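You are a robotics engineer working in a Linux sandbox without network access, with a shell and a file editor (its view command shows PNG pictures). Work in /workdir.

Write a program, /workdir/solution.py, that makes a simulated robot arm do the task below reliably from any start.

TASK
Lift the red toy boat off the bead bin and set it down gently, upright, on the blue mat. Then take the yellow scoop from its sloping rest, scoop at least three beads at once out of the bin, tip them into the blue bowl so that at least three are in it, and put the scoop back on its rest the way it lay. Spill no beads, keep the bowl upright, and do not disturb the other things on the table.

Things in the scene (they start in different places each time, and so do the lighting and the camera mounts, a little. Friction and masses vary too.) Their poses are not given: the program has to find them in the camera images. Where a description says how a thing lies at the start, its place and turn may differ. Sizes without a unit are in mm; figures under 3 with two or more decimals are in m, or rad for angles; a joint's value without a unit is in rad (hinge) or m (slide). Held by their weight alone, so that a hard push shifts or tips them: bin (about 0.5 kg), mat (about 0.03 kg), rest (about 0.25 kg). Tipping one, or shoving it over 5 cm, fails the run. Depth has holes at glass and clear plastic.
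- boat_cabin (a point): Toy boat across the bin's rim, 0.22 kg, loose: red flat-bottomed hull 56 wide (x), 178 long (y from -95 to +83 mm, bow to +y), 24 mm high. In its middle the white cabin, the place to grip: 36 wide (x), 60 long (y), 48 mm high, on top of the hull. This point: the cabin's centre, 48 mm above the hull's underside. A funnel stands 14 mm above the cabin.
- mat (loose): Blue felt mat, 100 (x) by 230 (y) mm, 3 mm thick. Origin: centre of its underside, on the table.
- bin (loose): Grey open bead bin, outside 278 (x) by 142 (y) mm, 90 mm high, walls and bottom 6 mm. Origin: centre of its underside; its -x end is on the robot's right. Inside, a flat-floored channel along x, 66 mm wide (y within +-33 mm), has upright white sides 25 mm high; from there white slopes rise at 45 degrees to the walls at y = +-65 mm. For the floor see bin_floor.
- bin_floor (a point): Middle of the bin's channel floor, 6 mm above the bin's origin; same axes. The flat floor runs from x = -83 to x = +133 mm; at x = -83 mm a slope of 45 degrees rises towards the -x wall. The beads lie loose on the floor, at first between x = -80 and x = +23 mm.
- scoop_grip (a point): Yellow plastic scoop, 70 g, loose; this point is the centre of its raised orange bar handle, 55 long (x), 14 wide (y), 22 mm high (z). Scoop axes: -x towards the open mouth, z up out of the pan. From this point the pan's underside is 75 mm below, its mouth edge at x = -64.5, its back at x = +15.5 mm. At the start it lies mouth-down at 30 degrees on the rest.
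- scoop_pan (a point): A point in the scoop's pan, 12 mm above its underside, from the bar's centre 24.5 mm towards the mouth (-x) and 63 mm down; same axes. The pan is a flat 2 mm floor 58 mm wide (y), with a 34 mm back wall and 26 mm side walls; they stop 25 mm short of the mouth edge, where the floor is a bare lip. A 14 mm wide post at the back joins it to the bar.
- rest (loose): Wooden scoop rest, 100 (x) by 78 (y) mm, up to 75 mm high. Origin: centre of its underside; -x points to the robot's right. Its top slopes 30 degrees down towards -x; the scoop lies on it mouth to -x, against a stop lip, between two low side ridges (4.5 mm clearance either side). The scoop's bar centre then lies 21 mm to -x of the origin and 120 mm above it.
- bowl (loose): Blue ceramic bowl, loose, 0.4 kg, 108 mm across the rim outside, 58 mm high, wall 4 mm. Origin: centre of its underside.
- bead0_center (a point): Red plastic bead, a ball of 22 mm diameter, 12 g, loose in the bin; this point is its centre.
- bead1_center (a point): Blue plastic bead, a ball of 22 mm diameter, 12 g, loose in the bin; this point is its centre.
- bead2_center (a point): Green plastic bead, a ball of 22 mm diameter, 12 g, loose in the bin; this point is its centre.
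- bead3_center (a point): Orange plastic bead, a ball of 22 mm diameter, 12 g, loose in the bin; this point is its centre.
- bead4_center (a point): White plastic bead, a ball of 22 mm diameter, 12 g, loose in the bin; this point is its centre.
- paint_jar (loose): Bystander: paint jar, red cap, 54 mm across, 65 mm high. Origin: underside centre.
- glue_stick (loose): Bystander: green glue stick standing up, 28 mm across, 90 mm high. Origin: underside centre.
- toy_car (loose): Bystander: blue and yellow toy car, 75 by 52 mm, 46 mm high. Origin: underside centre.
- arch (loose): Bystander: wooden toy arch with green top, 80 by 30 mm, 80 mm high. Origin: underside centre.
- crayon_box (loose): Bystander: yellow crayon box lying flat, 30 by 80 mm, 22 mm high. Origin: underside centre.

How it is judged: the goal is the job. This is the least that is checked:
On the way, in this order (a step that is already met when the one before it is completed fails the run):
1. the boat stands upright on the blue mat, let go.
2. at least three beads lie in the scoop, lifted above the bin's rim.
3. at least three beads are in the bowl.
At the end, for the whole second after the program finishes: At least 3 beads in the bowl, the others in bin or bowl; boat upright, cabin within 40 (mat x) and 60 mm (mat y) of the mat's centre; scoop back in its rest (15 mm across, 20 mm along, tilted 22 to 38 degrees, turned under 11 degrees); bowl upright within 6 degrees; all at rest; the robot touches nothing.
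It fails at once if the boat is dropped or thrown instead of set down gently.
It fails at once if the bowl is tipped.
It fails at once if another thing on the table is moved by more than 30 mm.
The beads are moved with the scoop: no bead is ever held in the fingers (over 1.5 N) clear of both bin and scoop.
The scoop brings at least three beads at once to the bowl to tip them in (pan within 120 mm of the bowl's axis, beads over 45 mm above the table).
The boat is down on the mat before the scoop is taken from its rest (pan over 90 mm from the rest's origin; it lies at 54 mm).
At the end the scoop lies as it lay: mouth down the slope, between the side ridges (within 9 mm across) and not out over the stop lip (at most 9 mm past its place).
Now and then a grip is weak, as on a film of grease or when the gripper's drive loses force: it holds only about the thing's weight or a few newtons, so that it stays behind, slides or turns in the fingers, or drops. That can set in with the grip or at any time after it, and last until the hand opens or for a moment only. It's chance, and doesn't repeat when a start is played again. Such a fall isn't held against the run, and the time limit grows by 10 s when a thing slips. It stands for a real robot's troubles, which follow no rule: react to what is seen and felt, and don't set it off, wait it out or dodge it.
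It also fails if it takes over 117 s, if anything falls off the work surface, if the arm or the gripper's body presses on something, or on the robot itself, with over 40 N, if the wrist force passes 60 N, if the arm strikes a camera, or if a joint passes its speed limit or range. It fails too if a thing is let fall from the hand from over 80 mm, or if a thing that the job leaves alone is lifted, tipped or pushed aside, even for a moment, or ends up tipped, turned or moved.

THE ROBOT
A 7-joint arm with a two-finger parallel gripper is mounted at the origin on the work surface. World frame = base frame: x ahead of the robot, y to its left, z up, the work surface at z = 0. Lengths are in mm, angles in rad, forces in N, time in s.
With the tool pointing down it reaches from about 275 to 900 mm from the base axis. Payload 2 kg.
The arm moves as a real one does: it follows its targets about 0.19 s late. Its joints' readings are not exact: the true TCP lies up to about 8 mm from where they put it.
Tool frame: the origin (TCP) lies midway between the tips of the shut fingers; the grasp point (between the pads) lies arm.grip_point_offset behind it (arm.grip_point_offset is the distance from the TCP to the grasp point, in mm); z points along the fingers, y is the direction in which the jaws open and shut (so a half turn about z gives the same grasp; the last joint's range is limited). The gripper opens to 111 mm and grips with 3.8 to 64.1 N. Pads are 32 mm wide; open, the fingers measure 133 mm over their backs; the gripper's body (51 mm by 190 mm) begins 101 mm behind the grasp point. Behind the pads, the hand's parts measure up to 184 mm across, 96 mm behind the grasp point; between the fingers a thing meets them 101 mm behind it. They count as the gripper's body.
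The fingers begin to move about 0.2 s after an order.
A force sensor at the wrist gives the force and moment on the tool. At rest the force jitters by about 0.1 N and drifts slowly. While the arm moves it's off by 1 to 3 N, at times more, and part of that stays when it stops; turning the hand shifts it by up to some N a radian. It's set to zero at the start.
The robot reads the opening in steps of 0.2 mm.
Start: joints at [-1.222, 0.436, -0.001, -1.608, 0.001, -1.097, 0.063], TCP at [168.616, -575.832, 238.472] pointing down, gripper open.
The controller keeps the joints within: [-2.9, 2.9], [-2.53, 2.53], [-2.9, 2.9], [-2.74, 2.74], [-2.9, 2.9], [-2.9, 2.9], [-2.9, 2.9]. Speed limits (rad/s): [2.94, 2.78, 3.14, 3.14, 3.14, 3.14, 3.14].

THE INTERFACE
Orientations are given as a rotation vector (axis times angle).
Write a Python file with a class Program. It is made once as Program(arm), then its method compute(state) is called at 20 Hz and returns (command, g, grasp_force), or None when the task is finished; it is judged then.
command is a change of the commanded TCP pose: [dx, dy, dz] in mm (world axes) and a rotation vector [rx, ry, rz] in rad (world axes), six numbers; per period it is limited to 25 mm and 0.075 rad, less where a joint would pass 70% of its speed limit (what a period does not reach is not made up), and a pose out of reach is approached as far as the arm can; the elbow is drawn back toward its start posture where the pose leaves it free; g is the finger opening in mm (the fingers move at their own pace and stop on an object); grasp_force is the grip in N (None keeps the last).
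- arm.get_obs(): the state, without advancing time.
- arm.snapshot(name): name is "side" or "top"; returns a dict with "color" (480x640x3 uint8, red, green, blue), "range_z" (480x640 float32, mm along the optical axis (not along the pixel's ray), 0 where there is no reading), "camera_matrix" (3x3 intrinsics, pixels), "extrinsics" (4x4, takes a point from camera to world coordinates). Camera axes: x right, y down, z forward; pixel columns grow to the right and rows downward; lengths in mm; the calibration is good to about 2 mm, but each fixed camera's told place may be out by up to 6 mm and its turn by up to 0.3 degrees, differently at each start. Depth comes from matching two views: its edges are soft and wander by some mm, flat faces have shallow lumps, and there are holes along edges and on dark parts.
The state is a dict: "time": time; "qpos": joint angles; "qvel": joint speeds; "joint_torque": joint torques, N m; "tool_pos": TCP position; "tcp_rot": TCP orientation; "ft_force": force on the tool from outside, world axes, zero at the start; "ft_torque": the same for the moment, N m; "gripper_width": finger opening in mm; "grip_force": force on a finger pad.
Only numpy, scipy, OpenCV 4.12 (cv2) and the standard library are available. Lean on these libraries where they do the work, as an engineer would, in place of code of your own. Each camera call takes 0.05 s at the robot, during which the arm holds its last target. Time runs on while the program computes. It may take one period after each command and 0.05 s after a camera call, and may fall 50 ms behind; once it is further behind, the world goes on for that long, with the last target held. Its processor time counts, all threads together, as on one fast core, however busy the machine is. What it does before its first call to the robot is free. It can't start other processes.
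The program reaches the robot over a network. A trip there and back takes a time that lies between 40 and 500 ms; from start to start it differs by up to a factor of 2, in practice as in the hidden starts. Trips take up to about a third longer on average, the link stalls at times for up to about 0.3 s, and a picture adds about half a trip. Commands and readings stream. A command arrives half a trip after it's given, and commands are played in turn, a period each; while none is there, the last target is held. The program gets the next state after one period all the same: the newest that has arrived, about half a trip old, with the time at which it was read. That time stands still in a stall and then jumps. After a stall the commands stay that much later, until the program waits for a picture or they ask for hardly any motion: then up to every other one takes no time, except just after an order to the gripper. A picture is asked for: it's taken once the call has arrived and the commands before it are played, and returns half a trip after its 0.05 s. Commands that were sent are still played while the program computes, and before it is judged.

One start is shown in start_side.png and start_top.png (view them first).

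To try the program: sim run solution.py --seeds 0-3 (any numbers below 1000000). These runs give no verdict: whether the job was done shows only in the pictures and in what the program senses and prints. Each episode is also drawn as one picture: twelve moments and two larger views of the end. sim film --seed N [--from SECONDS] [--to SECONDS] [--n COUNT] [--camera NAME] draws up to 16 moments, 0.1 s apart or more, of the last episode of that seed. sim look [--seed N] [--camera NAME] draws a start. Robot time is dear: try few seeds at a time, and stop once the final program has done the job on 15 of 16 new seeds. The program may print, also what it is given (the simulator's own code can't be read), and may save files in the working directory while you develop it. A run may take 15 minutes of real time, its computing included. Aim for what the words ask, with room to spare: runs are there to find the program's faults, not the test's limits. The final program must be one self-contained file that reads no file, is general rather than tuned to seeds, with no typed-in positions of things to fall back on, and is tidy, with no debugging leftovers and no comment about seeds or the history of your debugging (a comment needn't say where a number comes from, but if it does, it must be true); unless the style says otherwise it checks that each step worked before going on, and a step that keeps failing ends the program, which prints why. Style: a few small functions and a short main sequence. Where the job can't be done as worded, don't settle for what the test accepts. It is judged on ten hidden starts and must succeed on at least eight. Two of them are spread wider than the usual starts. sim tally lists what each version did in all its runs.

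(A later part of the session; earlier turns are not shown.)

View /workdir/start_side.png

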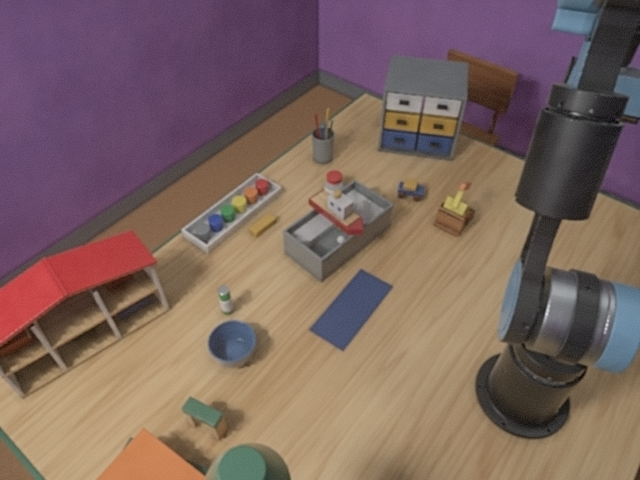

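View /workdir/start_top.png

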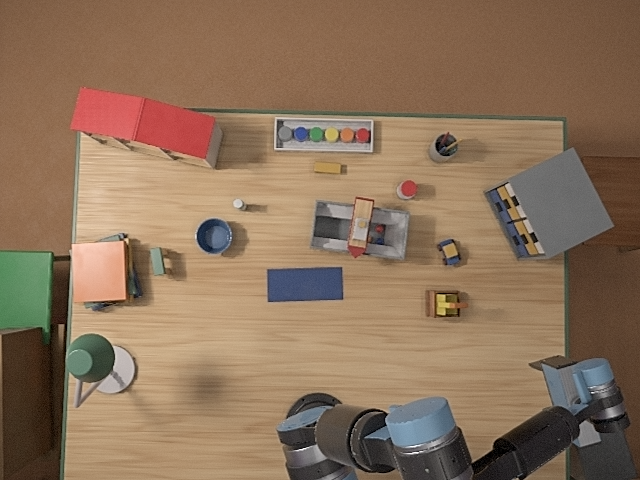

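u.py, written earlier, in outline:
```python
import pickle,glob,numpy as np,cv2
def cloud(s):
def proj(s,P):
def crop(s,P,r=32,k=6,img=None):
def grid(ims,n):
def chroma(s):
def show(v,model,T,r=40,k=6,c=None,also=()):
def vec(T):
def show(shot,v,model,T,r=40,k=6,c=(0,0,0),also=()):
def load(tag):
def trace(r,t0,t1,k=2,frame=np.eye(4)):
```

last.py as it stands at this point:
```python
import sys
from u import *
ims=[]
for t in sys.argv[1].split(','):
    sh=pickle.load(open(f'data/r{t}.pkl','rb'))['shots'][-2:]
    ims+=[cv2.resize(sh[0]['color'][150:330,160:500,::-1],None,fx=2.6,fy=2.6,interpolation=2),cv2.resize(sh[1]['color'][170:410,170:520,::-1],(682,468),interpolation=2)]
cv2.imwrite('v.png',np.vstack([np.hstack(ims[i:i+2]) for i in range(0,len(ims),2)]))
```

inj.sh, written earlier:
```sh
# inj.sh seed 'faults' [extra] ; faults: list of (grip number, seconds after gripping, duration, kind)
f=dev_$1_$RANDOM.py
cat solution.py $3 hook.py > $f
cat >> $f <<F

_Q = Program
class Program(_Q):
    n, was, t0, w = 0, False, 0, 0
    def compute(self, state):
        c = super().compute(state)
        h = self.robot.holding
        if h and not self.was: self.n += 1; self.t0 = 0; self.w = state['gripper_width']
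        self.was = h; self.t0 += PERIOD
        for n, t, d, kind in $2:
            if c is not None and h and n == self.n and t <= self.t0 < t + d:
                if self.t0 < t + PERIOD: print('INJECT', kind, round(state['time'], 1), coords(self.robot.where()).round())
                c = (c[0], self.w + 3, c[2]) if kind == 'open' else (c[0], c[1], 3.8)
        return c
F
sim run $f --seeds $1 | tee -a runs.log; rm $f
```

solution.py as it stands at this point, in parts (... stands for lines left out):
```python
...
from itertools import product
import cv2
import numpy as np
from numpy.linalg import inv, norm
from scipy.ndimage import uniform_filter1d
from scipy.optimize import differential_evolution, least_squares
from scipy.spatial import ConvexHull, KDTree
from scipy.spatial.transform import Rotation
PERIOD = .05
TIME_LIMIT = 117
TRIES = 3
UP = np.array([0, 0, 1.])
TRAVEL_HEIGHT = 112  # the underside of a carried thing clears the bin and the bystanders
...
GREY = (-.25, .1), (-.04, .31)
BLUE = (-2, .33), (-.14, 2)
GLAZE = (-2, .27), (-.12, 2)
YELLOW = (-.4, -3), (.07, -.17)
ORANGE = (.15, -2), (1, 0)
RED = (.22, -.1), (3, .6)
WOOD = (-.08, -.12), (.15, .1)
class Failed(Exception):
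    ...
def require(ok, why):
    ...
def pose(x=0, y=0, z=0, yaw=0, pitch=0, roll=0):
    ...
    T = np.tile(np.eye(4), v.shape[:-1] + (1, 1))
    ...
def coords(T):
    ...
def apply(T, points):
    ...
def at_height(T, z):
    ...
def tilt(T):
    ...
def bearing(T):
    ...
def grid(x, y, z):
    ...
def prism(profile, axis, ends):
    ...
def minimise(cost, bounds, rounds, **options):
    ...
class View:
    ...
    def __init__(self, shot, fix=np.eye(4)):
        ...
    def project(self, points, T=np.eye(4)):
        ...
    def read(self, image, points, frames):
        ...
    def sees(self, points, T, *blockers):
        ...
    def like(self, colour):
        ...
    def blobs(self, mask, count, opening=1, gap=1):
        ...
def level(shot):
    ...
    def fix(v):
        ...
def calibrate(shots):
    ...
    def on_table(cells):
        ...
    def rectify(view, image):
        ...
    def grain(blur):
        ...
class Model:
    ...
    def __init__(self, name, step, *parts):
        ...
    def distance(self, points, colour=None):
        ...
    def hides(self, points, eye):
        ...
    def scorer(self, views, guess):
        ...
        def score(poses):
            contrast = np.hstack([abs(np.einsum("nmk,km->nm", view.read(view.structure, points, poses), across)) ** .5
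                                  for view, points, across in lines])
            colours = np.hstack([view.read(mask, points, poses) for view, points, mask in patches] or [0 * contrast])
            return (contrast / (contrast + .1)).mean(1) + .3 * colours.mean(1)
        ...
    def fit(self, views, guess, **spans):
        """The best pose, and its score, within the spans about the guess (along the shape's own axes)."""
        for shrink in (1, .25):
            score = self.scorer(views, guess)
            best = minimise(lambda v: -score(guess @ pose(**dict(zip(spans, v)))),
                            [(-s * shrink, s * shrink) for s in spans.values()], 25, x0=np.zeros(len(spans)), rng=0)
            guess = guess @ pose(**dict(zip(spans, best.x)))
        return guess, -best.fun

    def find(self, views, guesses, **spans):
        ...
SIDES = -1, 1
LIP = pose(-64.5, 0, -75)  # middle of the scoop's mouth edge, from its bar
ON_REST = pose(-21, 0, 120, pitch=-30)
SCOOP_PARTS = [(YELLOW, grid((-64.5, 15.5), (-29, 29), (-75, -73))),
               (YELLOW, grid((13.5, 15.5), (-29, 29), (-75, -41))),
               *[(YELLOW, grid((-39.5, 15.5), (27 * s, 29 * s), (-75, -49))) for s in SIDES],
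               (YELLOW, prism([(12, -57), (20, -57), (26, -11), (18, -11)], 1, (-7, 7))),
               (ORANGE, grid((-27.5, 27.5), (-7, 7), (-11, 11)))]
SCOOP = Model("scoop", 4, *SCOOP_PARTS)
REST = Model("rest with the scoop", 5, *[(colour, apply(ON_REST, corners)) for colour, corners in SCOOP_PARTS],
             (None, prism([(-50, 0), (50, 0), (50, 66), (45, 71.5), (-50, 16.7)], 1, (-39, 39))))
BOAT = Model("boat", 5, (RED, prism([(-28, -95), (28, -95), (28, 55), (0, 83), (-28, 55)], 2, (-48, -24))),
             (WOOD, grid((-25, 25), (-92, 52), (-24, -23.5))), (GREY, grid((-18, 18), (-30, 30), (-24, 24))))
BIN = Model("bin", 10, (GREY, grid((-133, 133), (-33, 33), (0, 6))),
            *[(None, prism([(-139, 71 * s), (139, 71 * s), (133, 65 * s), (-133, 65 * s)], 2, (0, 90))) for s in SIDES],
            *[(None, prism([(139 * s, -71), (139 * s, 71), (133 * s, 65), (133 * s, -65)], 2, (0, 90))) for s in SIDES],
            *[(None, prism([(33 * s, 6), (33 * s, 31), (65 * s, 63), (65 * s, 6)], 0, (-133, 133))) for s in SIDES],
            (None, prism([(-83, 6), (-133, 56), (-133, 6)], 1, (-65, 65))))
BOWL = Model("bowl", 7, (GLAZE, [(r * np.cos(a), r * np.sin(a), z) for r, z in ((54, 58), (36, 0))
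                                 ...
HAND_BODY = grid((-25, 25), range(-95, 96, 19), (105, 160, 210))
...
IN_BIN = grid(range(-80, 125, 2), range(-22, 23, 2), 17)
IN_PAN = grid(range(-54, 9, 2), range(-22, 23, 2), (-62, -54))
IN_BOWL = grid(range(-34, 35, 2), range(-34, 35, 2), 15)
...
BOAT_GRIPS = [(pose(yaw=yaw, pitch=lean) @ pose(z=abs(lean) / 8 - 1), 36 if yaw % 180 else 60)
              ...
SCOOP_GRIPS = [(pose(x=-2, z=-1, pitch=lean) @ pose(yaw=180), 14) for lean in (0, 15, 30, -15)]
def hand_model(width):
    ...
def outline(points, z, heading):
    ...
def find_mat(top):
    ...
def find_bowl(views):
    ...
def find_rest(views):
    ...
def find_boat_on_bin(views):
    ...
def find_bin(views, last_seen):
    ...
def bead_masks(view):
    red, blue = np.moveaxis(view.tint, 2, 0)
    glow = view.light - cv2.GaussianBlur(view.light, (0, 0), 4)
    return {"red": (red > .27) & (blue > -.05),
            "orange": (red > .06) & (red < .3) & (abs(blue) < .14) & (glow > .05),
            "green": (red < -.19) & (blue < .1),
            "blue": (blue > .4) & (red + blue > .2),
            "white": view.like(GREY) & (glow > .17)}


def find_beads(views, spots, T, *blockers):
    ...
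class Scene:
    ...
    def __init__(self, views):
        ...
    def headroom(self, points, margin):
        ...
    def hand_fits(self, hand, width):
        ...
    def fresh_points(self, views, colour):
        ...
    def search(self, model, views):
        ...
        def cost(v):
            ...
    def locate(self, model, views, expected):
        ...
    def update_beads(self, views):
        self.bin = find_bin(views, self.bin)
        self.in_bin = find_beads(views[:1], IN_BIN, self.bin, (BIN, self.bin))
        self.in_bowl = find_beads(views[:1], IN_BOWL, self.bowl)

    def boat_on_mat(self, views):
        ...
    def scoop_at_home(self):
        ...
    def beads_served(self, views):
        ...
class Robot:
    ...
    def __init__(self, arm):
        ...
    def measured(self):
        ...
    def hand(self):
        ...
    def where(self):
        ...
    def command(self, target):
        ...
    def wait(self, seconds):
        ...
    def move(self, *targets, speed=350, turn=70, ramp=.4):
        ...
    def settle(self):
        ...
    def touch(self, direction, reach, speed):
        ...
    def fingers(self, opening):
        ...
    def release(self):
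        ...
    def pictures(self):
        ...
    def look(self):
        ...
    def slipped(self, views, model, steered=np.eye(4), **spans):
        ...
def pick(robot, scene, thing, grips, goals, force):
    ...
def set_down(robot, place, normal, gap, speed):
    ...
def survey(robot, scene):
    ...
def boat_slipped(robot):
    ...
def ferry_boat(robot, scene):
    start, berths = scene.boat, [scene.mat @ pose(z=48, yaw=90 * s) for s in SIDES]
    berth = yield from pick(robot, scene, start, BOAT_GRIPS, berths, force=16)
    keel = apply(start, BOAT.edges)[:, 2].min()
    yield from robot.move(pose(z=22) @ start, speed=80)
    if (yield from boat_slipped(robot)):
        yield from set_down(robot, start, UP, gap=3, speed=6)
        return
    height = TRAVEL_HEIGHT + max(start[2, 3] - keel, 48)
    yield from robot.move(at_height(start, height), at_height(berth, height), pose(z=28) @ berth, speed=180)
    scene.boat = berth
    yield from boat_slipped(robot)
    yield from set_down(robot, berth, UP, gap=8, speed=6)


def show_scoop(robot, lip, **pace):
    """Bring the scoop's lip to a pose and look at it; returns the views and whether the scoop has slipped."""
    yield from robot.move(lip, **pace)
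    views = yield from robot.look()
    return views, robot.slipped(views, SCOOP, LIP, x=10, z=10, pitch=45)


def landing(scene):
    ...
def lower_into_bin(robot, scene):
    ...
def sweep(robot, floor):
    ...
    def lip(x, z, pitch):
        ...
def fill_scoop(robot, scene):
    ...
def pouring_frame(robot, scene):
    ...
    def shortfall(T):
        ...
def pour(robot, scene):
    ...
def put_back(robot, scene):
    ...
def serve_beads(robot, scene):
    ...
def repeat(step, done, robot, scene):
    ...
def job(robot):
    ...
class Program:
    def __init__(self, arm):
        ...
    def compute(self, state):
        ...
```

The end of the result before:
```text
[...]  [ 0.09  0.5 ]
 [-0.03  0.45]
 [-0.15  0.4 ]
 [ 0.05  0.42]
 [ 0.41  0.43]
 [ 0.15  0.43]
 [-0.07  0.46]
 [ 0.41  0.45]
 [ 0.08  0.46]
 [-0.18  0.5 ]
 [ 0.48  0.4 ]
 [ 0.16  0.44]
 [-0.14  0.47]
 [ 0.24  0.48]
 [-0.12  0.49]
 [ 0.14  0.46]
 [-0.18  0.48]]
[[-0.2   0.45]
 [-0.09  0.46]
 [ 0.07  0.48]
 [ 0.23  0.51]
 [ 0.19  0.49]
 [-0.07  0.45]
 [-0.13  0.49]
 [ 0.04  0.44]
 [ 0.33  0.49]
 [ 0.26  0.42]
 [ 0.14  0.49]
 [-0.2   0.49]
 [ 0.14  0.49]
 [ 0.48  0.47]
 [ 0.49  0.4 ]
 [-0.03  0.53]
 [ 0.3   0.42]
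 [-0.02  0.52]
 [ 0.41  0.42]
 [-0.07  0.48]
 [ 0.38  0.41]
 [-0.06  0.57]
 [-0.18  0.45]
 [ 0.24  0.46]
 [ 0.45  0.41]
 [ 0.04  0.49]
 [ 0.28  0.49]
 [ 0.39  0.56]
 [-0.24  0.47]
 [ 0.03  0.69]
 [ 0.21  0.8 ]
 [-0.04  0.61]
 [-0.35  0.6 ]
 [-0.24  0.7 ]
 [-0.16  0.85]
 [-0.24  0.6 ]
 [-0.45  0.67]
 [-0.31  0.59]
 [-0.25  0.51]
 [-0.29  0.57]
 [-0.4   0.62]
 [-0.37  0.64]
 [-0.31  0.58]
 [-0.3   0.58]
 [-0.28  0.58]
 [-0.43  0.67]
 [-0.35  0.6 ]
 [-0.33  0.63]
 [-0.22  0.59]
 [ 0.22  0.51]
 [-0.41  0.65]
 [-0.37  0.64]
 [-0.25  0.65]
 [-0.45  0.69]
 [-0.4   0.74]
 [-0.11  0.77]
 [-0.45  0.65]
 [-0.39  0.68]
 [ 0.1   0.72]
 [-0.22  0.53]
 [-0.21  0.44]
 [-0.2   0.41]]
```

```bash
cd /workdir && cat > b4.py <<'E'
from u import *
import solution as S,sys
from numpy.linalg import inv
from multiprocessing import Pool
cv2.setNumThreads(1)
def cases(tag):
    r=load(tag);out=[]
    for k,(sh,V) in enumerate(r['looks']):
        s=sh[0];w=s['state']['gripper_width']
        if not 12<w<16: continue
        H=S.pose(*s['error'])@s['goal'];m=S.hand_model(w);H,_=m.fit(V,H,x=14,y=14,z=14)
        for v in V: v.blockers.append((m,H))
        T=H@inv(S.SCOOP_GRIPS[0][0])
        out.append((tag,k,V,T,sh))
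    return out
if __name__=='__main__':
    C=sum(Pool(4).map(cases,[int(t) for t in sys.argv[1].split(',')]),[])
    pickle.dump(C,open('data/sc.pkl','wb'))
    ims=[]
    for tag,k,V,T,sh in C:
        print(tag,k,S.coords(T))
        ims+=[show(s,v,S.SCOOP,T,32,3,(-15,0,-45)) for s,v in zip(sh,V)]
    cv2.imwrite('v.png',grid(ims,8))
E
nproc; python b4.py 10171,10173,10174,15323,15324,15325,31201,31203
```

View /workdir/v.png

```text
4
10171 6 [641.94  38.39 207.44  81.84 -28.    -0.  ]
10171 7 [630.51 -30.44 177.31  81.84  25.64   0.  ]
10171 8 [ 452.3  -216.2   176.13   90.     22.56    0.  ]
10171 9 [580.79 354.28 157.04  83.95 -23.67  -0.  ]
10173 6 [603.59 122.25 207.65  97.79 -28.     0.  ]
10173 7 [611.63  56.   174.69  97.79  27.13  -0.  ]
10173 8 [449.85 445.69 179.52  90.    25.56   0.  ]
10173 9 [ 465.73 -312.73  157.16   90.88  -34.22    0.  ]
10174 6 [633.51  66.37 209.61  83.16 -28.     0.  ]
10174 7 [621.73  -1.51 177.28  83.16  24.88   0.  ]
10174 8 [ 606.35 -147.07  174.39   90.     20.9     0.  ]
10174 9 [492.16 306.52 144.16  94.39 -29.41  -0.  ]
15323 6 [654.01 -85.29 208.65  91.71 -30.     0.  ]
15323 7 [ 654.01 -121.23  176.38   91.71   30.     -0.  ]
15323 8 [434.7  447.03 180.65 109.13  22.     0.  ]
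15323 9 [ 397.76 -371.09  155.36  100.4   -30.      0.  ]
15324 6 [655.02 -32.68 210.98  82.98 -30.     0.  ]
15324 7 [646.24 -93.03 177.14  82.98  30.     0.  ]
15324 8 [567.44 277.11 181.51  99.33  22.    -0.  ]
15324 9 [ 459.05 -282.    154.55   88.56  -30.      0.  ]
15325 6 [620.14 106.33 206.37  86.17 -30.     0.  ]
15325 7 [616.14  86.89 174.52  86.17  30.     0.  ]
15325 8 [ 476.78 -311.05  185.     90.     22.     -0.  ]
15325 9 [538.47 358.31 153.55  98.29 -30.     0.  ]
31201 6 [602.34 133.03 210.6   97.69 -30.    -0.  ]
31201 7 [610.14  69.35 183.75  97.69  28.     0.  ]
31201 8 [423.56 442.98 186.28 109.4   22.    -0.  ]
31201 9 [ 466.4  -299.96  162.12   90.83  -30.      0.  ]
31203 6 [643.6   47.81 210.15  81.79 -30.     0.  ]
31203 7 [632.12 -10.71 181.98  81.79  28.    -0.  ]
31203 8 [ 451.83 -210.31  190.63   90.     22.      0.  ]
31203 9 [580.36 353.47 159.44  83.9  -30.     0.  ]
```

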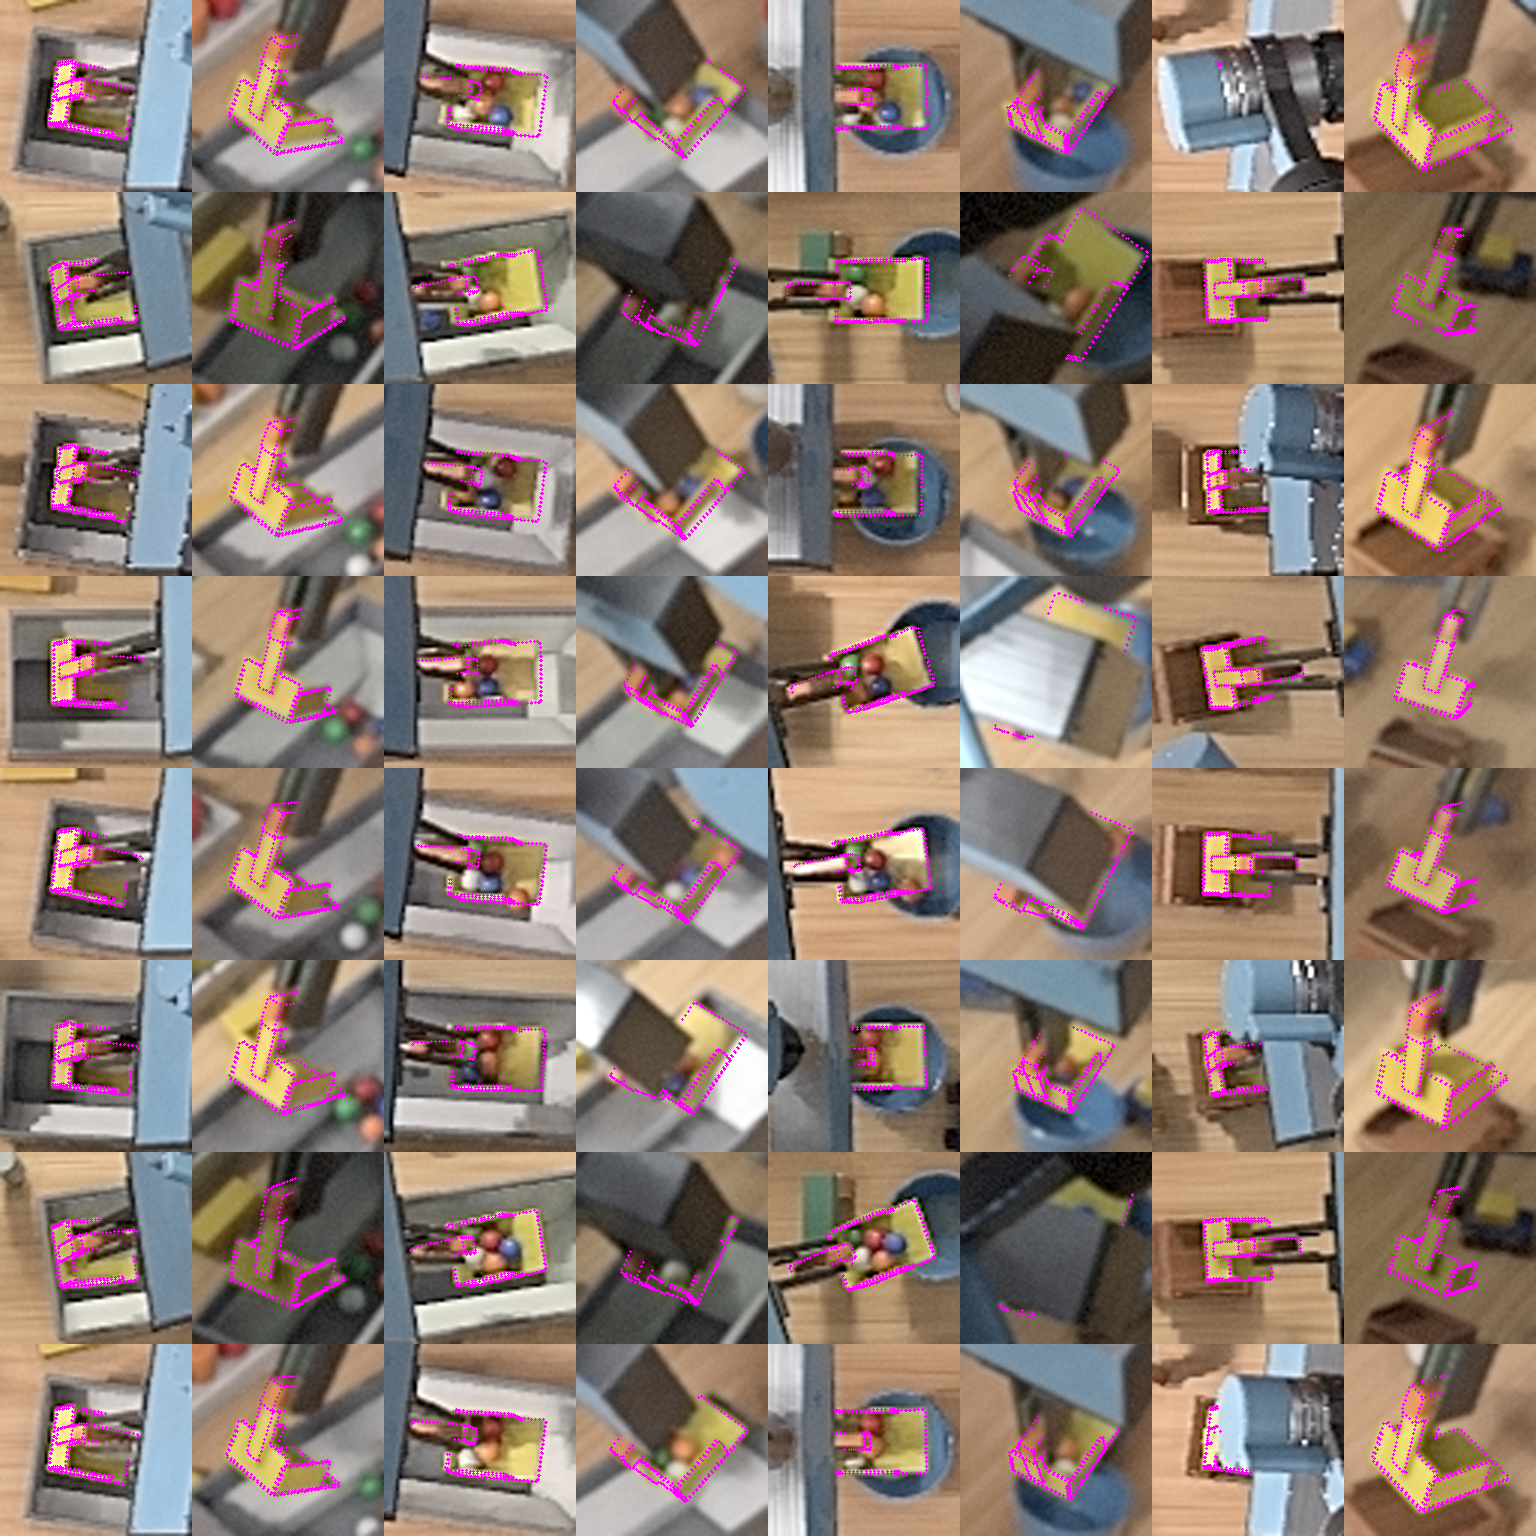

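```bash
cd /workdir && cat > b5.py <<'E'
from u import *
import sys,types
from numpy.linalg import inv,norm
from multiprocessing import Pool
import solution
cv2.setNumThreads(1)
C=pickle.load(open('data/sc.pkl','rb'))
src=open('solution.py').read()
def variant(dw=0,cw=.3,prior=0,sig=25):
    s=src
    if dw:
        s=s.replace('''            return (contrast / (contrast + .1)).mean(1) + .3 * colours.mean(1)''',f'''            off = np.hstack([np.exp(-((view.read(view.dd, points, poses) - view.project(points, poses)[2]-5) / {sig}) ** 2) for view, points, mask in patches] or [0 * contrast])
            return (contrast / (contrast + .1)).mean(1) + (colours * ({cw} + {dw} * off)).mean(1)''')
    else: s=s.replace('.3 * colours',f'{cw} * colours')
    s=s.replace('-score(guess @ pose(**dict(zip(spans, v)))),',f'-score(guess @ pose(**dict(zip(spans, v)))) + (shrink==1)*{prior}*abs(v[-1]),')
    m=types.ModuleType('m');exec(s,m.__dict__)
    return m
P=[(0,0,0),(5,2,0),(-5,2,0),(0,0,8),(0,0,-8),(3,0,18),(-3,0,-18),(0,0,-35)]
def run(a):
    i,kw=a;S=M;tag,k,V,T,sh=C[i];out=[]
    for v in V: v.dd=v.depth
    for x,z,p in P:
        B=T@inv(S.pose(x,0,-z,pitch=p))
        seen,sc=S.SCOOP.fit(V,B,x=10,z=10,pitch=45);g=sc-S.SCOOP.scorer(V,B)(B[None])[0]
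        out.append((g,norm((seen@S.LIP-T@S.LIP)[:3,3]),norm((B@S.LIP-T@S.LIP)[:3,3])))
    return out
for kw in eval(sys.argv[1]):
    M=variant(**kw)
    M.YELLOW=solution.YELLOW
    with Pool(4) as p: R=np.array(p.map(run,[(i,kw) for i in range(len(C))]))
    ks=np.array([c[1] for c in C]);print(kw)
    for name,m in (('empty',(ks==6)|(ks==9)),('loaded',(ks==7)|(ks==8))):
        r=R[m];print(' ',name,'gain min',r[...,0].min(0),'\n      max',r[...,0].max(0),'\n      fit err med',np.median(r[...,1],0),'n>12',(r[...,1]>12).sum(0))
        for th in (.08,.1):
            e=np.where(r[...,0]>th,r[...,1],r[...,2]);print('      th',th,'mean',e.mean(0),'n>14',(e>14).sum(0))
E
time OMP_NUM_THREADS=1 python b5.py "[{},dict(dw=.3,cw=.15),dict(prior=.001),dict(cw=.5),dict(dw=.4,cw=.2,prior=.001)]"
```

```text
{}
  empty gain min [0.   0.03 0.02 0.03 0.05 0.08 0.1  0.2 ] 
      max [0.07 0.1  0.1  0.15 0.17 0.26 0.26 0.42] 
      fit err med [4.31 4.24 4.29 4.57 4.45 4.2  4.19 4.45] n>12 [0 0 0 0 0 0 0 0]
      th 0.08 mean [0.   5.25 5.39 8.8  7.2  4.3  4.16 4.13] n>14 [0 0 0 0 0 0 0 0]
      th 0.1 mean [ 0.    5.39  5.39 10.39 10.32  8.95  6.98  4.13] n>14 [0 0 0 0 0 3 2 0]
  loaded gain min [ 0.    0.01  0.01  0.05  0.02  0.08  0.02 -0.01] 
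      max [0.08 0.1  0.06 0.12 0.14 0.22 0.13 0.17] 
      fit err med [ 5.5   8.59  4.64  4.7   7.69  5.32  9.1  10.98] n>12 [1 3 0 0 2 0 3 8]
      th 0.08 mean [ 0.    5.79  5.39  9.92 13.23  5.76 19.48 36.73] n>14 [0 0 0 0 0 0 9 9]
      th 0.1 mean [ 0.    5.82  5.39 13.2  13.39  7.12 23.74 40.24] n>14 [ 0  0  0  0  0  1 12 10]
{'dw': 0.3, 'cw': 0.15}
  empty gain min [0.01 0.03 0.03 0.04 0.06 0.09 0.13 0.24] 
      max [0.08 0.14 0.12 0.2  0.23 0.32 0.31 0.46] 
      fit err med [4.56 4.54 4.54 4.56 3.98 4.96 4.52 3.97] n>12 [0 0 0 0 0 2 0 0]
      th 0.08 mean [0.4  5.48 5.34 6.86 6.7  6.19 4.17 3.79] n>14 [0 0 0 0 0 1 0 0]
      th 0.1 mean [ 0.    5.31  5.41 10.59  8.76  7.74  4.17  3.79] n>14 [0 0 0 0 0 2 0 0]
  loaded gain min [0.   0.   0.01 0.05 0.01 0.11 0.01 0.01] 
      max [0.09 0.11 0.07 0.13 0.14 0.24 0.13 0.18] 
      fit err med [ 6.45  6.95  5.92  6.46  6.28  5.44  7.8  10.89] n>12 [2 2 2 2 2 1 4 7]
      th 0.08 mean [ 0.92  5.9   5.39  9.67 13.27  5.69 19.67 36.77] n>14 [ 1  1  0  0  0  1  9 10]
      th 0.1 mean [ 0.    5.96  5.39 12.92 13.49  5.69 23.97 40.3 ] n>14 [ 0  1  0  0  0  1 12 11]
{'prior': 0.001}
  empty gain min [0.   0.03 0.02 0.02 0.05 0.04 0.1  0.21] 
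      max [0.07 0.1  0.1  0.15 0.17 0.26 0.26 0.42] 
      fit err med [4.32 4.23 4.41 4.36 4.23 4.4  3.99 4.28] n>12 [0 0 0 0 0 2 0 0]
      th 0.08 mean [0.   5.24 5.38 8.82 7.28 7.49 4.05 4.01] n>14 [0 0 0 0 0 2 0 0]
      th 0.1 mean [ 0.    5.39  5.38 10.41 10.36  9.1   5.56  4.01] n>14 [0 0 0 0 0 3 1 0]
  loaded gain min [ 0.    0.01  0.01  0.04  0.03  0.09  0.03 -0.01] 
      max [0.07 0.1  0.06 0.12 0.14 0.22 0.13 0.18] 
      fit err med [ 7.64  7.89  7.35  4.52  7.59  6.79  8.76 17.6 ] n>12 [0 3 1 0 2 1 3 9]
      th 0.08 mean [ 0.    5.74  5.39  9.57 13.14  7.35 19.07 40.19] n>14 [ 0  0  0  0  0  1  9 10]
      th 0.1 mean [ 0.    5.81  5.39 13.18 13.14  8.28 25.05 43.27] n>14 [ 0  0  0  0  0  1 13 11]
{'cw': 0.5}
  empty gain min [ 0.    0.01  0.02 -0.04  0.05  0.1   0.11  0.25] 
      max [0.08 0.11 0.12 0.17 0.2  0.32 0.31 0.52] 
      fit err med [4.34 4.38 4.64 4.49 4.32 4.5  4.63 4.35] n>12 [0 0 0 0 0 0 0 0]
      th 0.08 mean [0.35 5.24 5.26 7.47 7.36 4.71 4.39 4.52] n>14 [0 0 0 0 0 0 0 0]
      th 0.1 mean [0.   5.32 5.41 9.21 9.84 8.07 4.39 4.52] n>14 [0 0 0 0 0 2 0 0]
  loaded gain min [ 0.    0.01  0.01  0.05  0.03  0.09  0.03 -0.01] 
      max [0.08 0.11 0.08 0.12 0.15 0.24 0.14 0.19] 
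      fit err med [ 5.98  7.84  5.54  4.96  8.61  4.95  8.51 11.25] n>12 [1 2 1 0 1 1 3 8]
      th 0.08 mean [ 0.73  5.75  5.39  9.08 13.14  5.61 17.79 36.74] n>14 [0 0 0 0 0 0 8 9]
      th 0.1 mean [ 0.    5.82  5.39 10.94 13.14  6.94 20.61 43.45] n>14 [ 0  0  0  0  0  1 10 11]
{'dw': 0.4, 'cw': 0.2, 'prior': 0.001}
  empty gain min [0.01 0.03 0.03 0.05 0.07 0.08 0.15 0.27] 
      max [0.09 0.15 0.13 0.23 0.25 0.37 0.35 0.52] 
      fit err med [4.74 4.52 4.1  4.75 4.75 5.21 4.56 4.35] n>12 [0 0 0 0 0 1 0 0]
      th 0.08 mean [1.16 5.58 5.16 7.03 6.48 8.04 4.22 4.11] n>14 [0 0 0 0 0 2 0 0]
      th 0.1 mean [0.   5.47 5.46 8.23 8.14 8.04 4.22 4.11] n>14 [0 0 0 0 0 2 0 0]
  loaded gain min [0.   0.01 0.01 0.05 0.02 0.12 0.02 0.02] 
      max [0.09 0.12 0.08 0.15 0.15 0.25 0.13 0.19] 
      fit err med [ 6.09  5.9   6.44  6.22  7.89  5.67  8.81 17.71] n>12 [ 3  2  2  1  2  1  4 10]
      th 0.08 mean [ 0.82  5.93  5.99  7.45 13.38  5.58 17.61 37.28] n>14 [ 0  1  1  0  0  0  8 10]
      th 0.1 mean [ 0.    5.98  5.39 10.74 13.38  5.58 22.47 43.5 ] n>14 [ 0  1  0  0  0  0 11 12]

real	0m40.461s
user	2m17.020s
sys	0m4.280s
```

```bash
cd /workdir && python - <<'E'
s=open('solution.py').read()
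s=s.replace('''        """The best pose, and its score, within the spans about the guess (along the shape's own axes)."""
''','''        """The best pose, and its score, within the spans (+- or low, high) about the guess, along its own axes."""
        limits = np.array([span if np.ndim(span) else (-span, span) for span in spans.values()])
''')
s=s.replace('''            best = minimise(lambda v: -score(guess @ pose(**dict(zip(spans, v)))),
                            [(-s * shrink, s * shrink) for s in spans.values()], 25, x0=np.zeros(len(spans)), rng=0)
''','''            best = minimise(lambda v: -score(guess @ pose(**dict(zip(spans, v)))), limits * shrink, 25,
                            x0=np.zeros(len(spans)), rng=0)
''')
s=s.replace('''    return views, robot.slipped(views, SCOOP, LIP, x=10, z=10, pitch=45)''','''    swing = (-50, 3) if coords(lip)[4] > 0 else 45  # tipped back, its weight can only swing it forward
    return views, robot.slipped(views, SCOOP, LIP, x=10, z=10, pitch=swing)''')
s=s.replace('''"blue": (blue > .4) & (red + blue > .2),''','''"blue": (blue > .5) & (red + blue > .2),''')
s=s.replace('''        self.in_bowl = find_beads(views[:1], IN_BOWL, self.bowl)
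''','''        self.in_bowl = find_beads(views[:1], IN_BOWL, self.bowl).keys() - self.in_bin.keys()
''')
s=s.replace("set_down(robot, berth, UP, gap=8, speed=6)","set_down(robot, berth, UP, gap=8, speed=4.5)").replace("set_down(robot, start, UP, gap=3, speed=6)","set_down(robot, start, UP, gap=3, speed=4.5)")
open('solution.py','w').write(s)
E
cat > b6.py <<'E'
from u import *
import solution as S
for tag in (10171,10173,10174,15323,15324,15325,31201,31203):
    r=load(tag);sc=S.Scene(r['looks'][0][1])
    for k in (4,-1):
        V=r['looks'][k][1];sc.update_beads(V);v=V[0]
        def mx(sp,T): return v.read(cv2.blur(v.tint[...,1],(3,3)),sp,T[None]).max()
        print(tag,k,list(sc.in_bin),sc.in_bowl,round(mx(S.IN_BIN,sc.bin),2),round(mx(S.IN_BOWL,sc.bowl),2))
E
python b6.py; python last.py 10171,10173,10174
```

```text
10171 4 ['red', 'orange', 'green', 'blue', 'white'] set() 0.62 0.5
10171 -1 [] {'red', 'orange', 'blue', 'white', 'green'} 0.23 0.74
10173 4 ['red', 'orange', 'green', 'blue', 'white'] set() 0.61 0.54
10173 -1 ['red', 'blue'] {'white', 'orange', 'green'} 0.64 0.53
10174 4 ['red', 'orange', 'green', 'blue', 'white'] set() 0.65 0.55
10174 -1 [] {'red', 'orange', 'blue', 'white', 'green'} 0.25 0.87
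15323 4 ['red', 'orange', 'green', 'blue', 'white'] set() 0.6 0.55
15323 -1 ['white'] {'red', 'blue', 'orange', 'green'} 0.26 0.64
15324 4 ['red', 'orange', 'green', 'blue', 'white'] set() 0.61 0.56
15324 -1 [] {'red', 'orange', 'blue', 'white', 'green'} 0.26 0.71
15325 4 ['red', 'orange', 'green', 'blue', 'white'] set() 0.65 0.55
15325 -1 ['white'] {'red', 'blue', 'orange', 'green'} 0.24 0.76
31201 4 ['red', 'orange', 'green', 'blue', 'white'] set() 0.62 0.53
31201 -1 [] {'red', 'orange', 'blue', 'white', 'green'} 0.27 0.7
31203 4 ['red', 'orange', 'green', 'blue', 'white'] set() 0.6 0.49
31203 -1 ['blue'] {'red', 'white', 'orange', 'green'} 0.65 0.49
```

```bash
cd /workdir && sed -i 's/(blue > .5) & (red + blue/(blue > .47) \& (red + blue/' solution.py && grep -n '"blue"' solution.py
(bash inj.sh 30 "[(1,0,99,'open')]" > o1 2>&1 &
bash inj.sh 31 "[(2,0,1.2,'open')]" > o2 2>&1 &
bash inj.sh 32 "[(2,0,99,'weak')]" > o3 2>&1 &
bash inj.sh 33 "[(1,2.6,0.7,'open')]" > o4 2>&1 & wait); cat o1 o2 o3 o4
```

```text
330:            "blue": (blue > .47) & (red + blue > .2),
seed 30: stopped at 98.99 s: the program stopped with an error, or used up its computing time (98.99 s, 2.87 s of it while the program computed)
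  peaks (forces smoothed over 0.04 s; joint_speed as a share of its limit): {'wrist_N': 9.69, 'joint_speed': 0.58}
  printed:
    Traceback (most recent call last):
      File "/workdir/dev_30_9923.py", line 802, in compute
        c = super().compute(state)
      File "/workdir/dev_30_9923.py", line 795, in compute
        _pk.dump(self.rec, open(f'/workdir/data/r{self.tag}.pkl', 'wb'))
        ~~~~~~~~^^^^^^^^^^^^^^^^^^^^^^^^^^^^^^^^^^^^^^^^^^^^^^^^^^^^^^^^
    OSError: [Errno 27] File too large
    rec 2135
    0.0 found bowl [ 580.38 -329.09    0.      0.      0.      0.  ]
    0.0 found boat [636.54 -24.83 138.    83.31   0.     0.  ]
    0.0 found rest with the scoop [604.71 268.85   0.    98.81   0.     0.  ]
    4.8 hand [ 0.58 -0.19 -0.45] 0.53
    8.7 hand [-0.44  1.68  1.02] 0.54
    8.7 boat [ -1.03  -2.75 -25.15   0.     0.     2.11] 0.78 0.14
    The boat has moved in the fingers.
    13.5 touch after None of 10.0
    17.3 found bin [641.01 -39.64  -1.89  92.36   0.     0.  ]
       beads {'red': -68, 'orange': -28, 'green': -32, 'blue': -66}
       beads {}
    17.3 boat [ 1.94 -1.23 -1.82 -0.01  2.61  1.83] 0.78 0.01
    20.6 hand [ 0.25  0.22 -0.75] 0.52
    24.6 hand [-0.45  1.79  0.  ] 0.53
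    24.6 boat [ -0.32  -2.22 -21.22  -0.     0.     0.99] 0.79 0.12
    The boat has moved in the fingers.
    26.8 touch after 0.04 of 10.0
    30.7 found bin [639.88 -40.17  -0.38  91.64   0.     0.  ]
       beads {'red': -67, 'orange': -28, 'green': -30, 'blue': -66, 'white': 2}
       beads {}
    30.7 boat [-0.48  0.54  1.36  0.57  0.04 -0.32] 0.78 0.0
    34.1 hand [-0.61  2.28  1.18] 0.52
    37.9 hand [-0.71  2.03  0.8 ] 0.53
    37.9 boat [-0.61 -1.91 -2.48  0.    0.    0.5 ] 0.79 0.01
    42.0 hand [-0.92  2.19  1.98] 0.57
    42.0 boat [-0.33  7.08  6.9   0.    0.   -3.81] 0.82 0.05
    46.1 touch after 4.78 of 15.0
    49.7 found bin [640.13 -38.82   0.92  92.33   0.     0.  ]
       beads {'red': -70, 'orange': -30, 'green': -32, 'blue': -68, 'white': 2}
       beads {}
    49.7 boat [1.18 4.77 2.33 0.89 0.39 1.91] 0.8 0.04
    The boat is on the mat.
    53.0 hand [-1.07  2.41  0.97] 0.59
    58.4 hand [0.59 1.56 0.66] 0.62
    58.4 scoop [-1.39  0.    1.64  0.   -2.54  0.  ] 0.79 0.01
    64.3 touch after 6.89 of 12.0
    71.0 touch after 6.71 of 12.0
    78.0 hand [-0.61  1.57  0.57] 0.57
    78.0 scoop [-0.65  0.   10.65 -0.    2.09 -0.  ] 0.68 0.05
       beads {'red': -18, 'orange': 2, 'green': -2, 'blue': -20, 'white': -36}
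    Beads in the scoop: 5.
    78.0 pour [ 580.38 -329.09    0.     90.      0.      0.  ]
    81.0 hand [1.83 0.99 2.28] 0.6
    81.0 scoop [-3.16  0.    6.33  0.   -2.4   0.  ] 0.72 0.02
    89.8 hand [-0.87  3.33  1.31] 0.59
    89.8 scoop [-2.38  0.    1.1  -0.   -3.22 -0.  ] 0.82 0.01
    94.3 touch after 4.99 of 11.0
    98.1 found bin [638.65 -45.04   0.94  91.89   0.     0.  ]
       beads {}
       beads {'red': 24, 'orange': -22, 'green': 2, 'blue': -20, 'white': 4}
    98.1 scoop [-1.13 -1.6   0.26  2.11 -1.69  1.08] 0.85 0.01
    Done: the scoop is on its rest; beads seen: 5 in the bowl, 0 in the bin.
seed 30 drawn, picture: /workdir/pics/film_38_30.png
1 run
seed 31: ran (88.01 s, 2.67 s of it while the program computed)
  peaks (forces smoothed over 0.04 s; joint_speed as a share of its limit): {'wrist_N': 23.61, 'joint_speed': 0.34}
  printed:
    rec 2138
    0.0 found bowl [579.08 310.09   0.     0.     0.     0.  ]
    0.0 found boat [589.85  23.01 138.    81.25   0.     0.  ]
    0.0 found rest with the scoop [ 487.88 -347.33    0.     83.64    0.      0.  ]
    5.2 hand [ 6.72 -1.69 -5.13] 0.51
    9.8 hand [ 7.19 -2.18 -6.31] 0.5
    9.8 boat [3.44 0.55 4.46 0.   0.   0.99] 0.82 0.02
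    13.9 hand [ 7.08  0.07 -0.52] 0.56
    13.9 boat [-0.41  3.79 -0.5  -0.    0.    1.34] 0.8 0.01
    17.8 touch after 2.32 of 15.0
    21.4 found bin [582.64  13.62   1.69  89.42   0.     0.  ]
       beads {'red': -56, 'orange': -26, 'green': -28, 'blue': -60, 'white': 6}
       beads {}
    21.4 boat [-0.24  1.15  1.89  0.08 -0.54 -0.77] 0.85 0.0
    The boat is on the mat.
    25.0 hand [ 6.1  -0.95 -2.45] 0.61
    serve_beads: it slipped out of the fingers.
    32.7 found bin [582.64  13.18   1.25  89.19   0.     0.  ]
       beads {'red': -54, 'orange': -26, 'green': -28, 'blue': -58, 'white': 8}
       beads {}
    32.7 scoop [ 0.62 -1.52  1.38  2.04 -1.34  0.71] 0.82 0.01
    36.3 hand [ 5.63 -0.26 -0.82] 0.61
    43.0 hand [ 5.67  1.1  -1.44] 0.63
    43.0 scoop [-2.27 -0.    1.01  0.   -2.2   0.  ] 0.8 0.01
    49.2 touch after 6.88 of 12.0
    55.2 touch after 4.47 of 12.0
    62.4 hand [ 5.44  1.18 -1.03] 0.65
    62.4 scoop [-2.48 -0.    5.05  0.    0.43 -0.  ] 0.66 0.01
       beads {'red': -21, 'orange': -16, 'green': 0, 'blue': -38, 'white': -44}
    Beads in the scoop: 5.
    62.4 pour [579.08 310.09   0.   104.08   0.     0.  ]
    66.7 hand [2.02 1.05 0.55] 0.65
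    66.7 scoop [-5.55  0.    3.05  0.   -5.08 -0.  ] 0.71 0.03
    76.2 hand [ 6.51 -0.04 -1.25] 0.63
    76.2 scoop [-2.73  0.   -0.71  0.   -1.44  0.  ] 0.8 0.0
    81.0 touch after 3.01 of 11.0
    85.1 found bin [582.26   8.88   1.37  89.44   0.     0.  ]
       beads {}
       beads {'red': 10, 'orange': 24, 'green': 8, 'blue': -16, 'white': -14}
    85.1 scoop [-0.22 -1.71  1.01  1.96 -1.3   0.86] 0.83 0.01
    Done: the scoop is on its rest; beads seen: 5 in the bowl, 0 in the bin.
seed 31 drawn, picture: /workdir/pics/film_35_31.png
1 run
seed 32: ran (87.13 s, 2.44 s of it while the program computed)
  peaks (forces smoothed over 0.04 s; joint_speed as a share of its limit): {'wrist_N': 21.54, 'joint_speed': 0.37}
  printed:
    rec 2143
    0.0 found bowl [446.99 196.77   0.     0.     0.     0.  ]
    0.0 found boat [595.17 -25.59 138.    90.8    0.     0.  ]
    0.0 found rest with the scoop [ 492.25 -324.93    0.     92.      0.      0.  ]
    5.0 hand [ 4.55  3.97 -2.02] 0.49
    9.6 hand [ 2.85  6.6  -0.62] 0.48
    9.6 boat [-1.47 -3.51 -2.22  0.    0.    1.5 ] 0.81 0.02
    14.0 hand [3.41 9.13 5.06] 0.54
    14.0 boat [ 2.05 -0.95 -5.83  0.    0.    0.67] 0.77 0.02
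    16.6 touch after 0.0 of 15.0
    20.1 found bin [598.33 -35.44   1.34  86.94   0.     0.  ]
       beads {'red': -56, 'orange': -26, 'green': -26, 'blue': -66, 'white': 6}
       beads {}
    20.1 boat [ 2.17 -2.38  1.24 -0.39 -0.27 -0.91] 0.81 0.03
    The boat is on the mat.
    24.0 hand [ 4.99  6.82 -1.35] 0.59
    serve_beads: it slipped out of the fingers.
    31.9 found bin [598.3  -35.26   1.63  86.89   0.     0.  ]
       beads {'red': -57, 'orange': -26, 'green': -26, 'blue': -67, 'white': 6}
       beads {}
    31.9 scoop [-1.16  0.57  0.59  1.93 -1.77 -1.02] 0.84 0.0
    35.7 hand [3.94 7.66 0.12] 0.59
    42.2 hand [ 4.97  6.87 -0.45] 0.6
    42.2 scoop [-0.92 -0.    0.2  -0.   -1.98  0.  ] 0.83 0.0
    49.3 touch after 8.91 of 12.0
    55.8 touch after 6.74 of 12.0
    62.9 hand [ 3.43  6.65 -0.44] 0.61
    62.9 scoop [ 1.32  0.    6.09 -0.   -0.69  0.  ] 0.72 0.03
       beads {'red': -16, 'orange': -12, 'green': 0, 'blue': -32, 'white': 2}
    Beads in the scoop: 5.
    62.9 pour [446.99 196.77   0.   101.88   0.     0.  ]
    66.8 hand [1.29 5.78 1.29] 0.64
    66.8 scoop [ 0.36  0.    8.15  0.    3.73 -0.  ] 0.76 0.02
    75.7 hand [ 4.74  7.13 -0.76] 0.59
    75.7 scoop [ 2.43 -0.    1.08 -0.    0.62 -0.  ] 0.83 0.0
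    80.5 touch after 3.94 of 11.0
    84.5 found bin [598.16 -40.16   1.56  87.34   0.     0.  ]
       beads {}
       beads {'red': -4, 'orange': -22, 'green': 10, 'blue': 12, 'white': -26}
    84.5 scoop [ 0.08  1.17  1.11  1.43 -1.03 -1.31] 0.84 -0.0
    Done: the scoop is on its rest; beads seen: 5 in the bowl, 0 in the bin.
seed 32 drawn, picture: /workdir/pics/film_37_32.png
1 run
seed 33: ran (90.1 s, 3.83 s of it while the program computed)
  peaks (forces smoothed over 0.04 s; joint_speed as a share of its limit): {'wrist_N': 14.69, 'joint_speed': 0.36}
  printed:
    rec 2133
    0.0 found bowl [424.58 299.84   0.     0.     0.     0.  ]
    0.0 found boat [665.24  59.19 138.    86.29   0.     0.  ]
    0.0 found rest with the scoop [ 493.97 -360.21    0.     97.02    0.      0.  ]
    5.5 hand [0.1  5.75 3.7 ] 0.5
    9.9 hand [0.84 5.49 1.78] 0.48
    9.9 boat [0.45 0.29 3.11 0.   0.   0.37] 0.82 0.01
    INJECT open 12.4 [489. -28. 160.  17.   0.   0.]
    ferry_boat: it slipped out of the fingers.
    17.0 found bin [662.76  53.78  -1.42  85.39   0.     0.  ]
       beads {'red': -68, 'orange': -27, 'green': -24, 'blue': -65, 'white': 8}
       beads {}
    17.0 boat [ 18.85 -17.68 -14.83   3.07   0.99   1.34] 0.35 0.13
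    17.0 boat [12.05 -0.33 -7.88 -2.92 17.92 -3.75] 0.29 -0.02
    17.0 boat [-1.3   1.72  0.03 -2.28  2.98 -2.37] 0.78 0.02
    17.0 boat [ 0.51  0.55  0.72 -3.38  5.83 -1.03] 0.78 0.05
    17.0 boat [-0.92  0.09  0.77 -2.29  3.23 -0.49] 0.78 0.02
    17.0 found boat [495.8  -31.09  50.89  12.48   3.55  -0.12]
    21.6 hand [3.43 4.98 2.06] 0.5
    25.8 hand [2.84 6.51 2.46] 0.52
    25.8 boat [ 1.81 -3.57 -0.34  0.    0.    1.4 ] 0.75 0.03
    29.4 hand [2.34 5.69 2.95] 0.53
    29.4 boat [ 0.58 -0.81  3.19  0.    0.    3.07] 0.79 0.01
    33.8 touch after 5.5 of 15.0
    37.5 found bin [662.45  53.65  -0.93  85.6    0.     0.  ]
       beads {'red': -68, 'orange': -28, 'green': -24, 'blue': -64, 'white': 8}
       beads {}
    37.5 boat [ 0.05 -0.93  2.79  0.14 -1.42 -0.67] 0.84 0.02
    The boat is on the mat.
    41.2 hand [ 2.17  5.26 -0.57] 0.59
    48.0 hand [1.94 5.45 1.34] 0.57
    48.0 scoop [-3.46 -0.    0.44  0.   -5.27 -0.  ] 0.79 0.02
    53.4 touch after 3.95 of 12.0
    58.2 touch after 0.82 of 12.0
    65.1 hand [ 1.06  3.93 -1.26] 0.59
    65.1 scoop [ 1.98  0.    4.52  0.    0.45 -0.  ] 0.67 0.01
       beads {'red': -18, 'orange': 6, 'green': -2, 'blue': -30, 'white': -14}
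    Beads in the scoop: 5.
    65.1 pour [424.58 299.84   0.   107.62   0.     0.  ]
    69.3 hand [-0.99  4.25  1.51] 0.65
    69.3 scoop [ 4.39  0.   -1.87  0.    0.73 -0.  ] 0.71 0.02
    78.5 hand [ 1.15  4.8  -0.55] 0.6
    78.5 scoop [-1.34  0.   -0.33  0.   -2.87  0.  ] 0.8 0.01
    83.3 touch after 5.15 of 11.0
    87.3 found bin [663.03  53.08  -1.68  85.58   0.     0.  ]
       beads {}
       beads {'red': -12, 'orange': 20, 'green': 14, 'blue': -4, 'white': -26}
    87.3 scoop [-1.63 -1.29  0.    0.31 -2.44 -0.06] 0.82 0.02
    Done: the scoop is on its rest; beads seen: 5 in the bowl, 0 in the bin.
seed 33 drawn, picture: /workdir/pics/film_36_33.png
1 run
```

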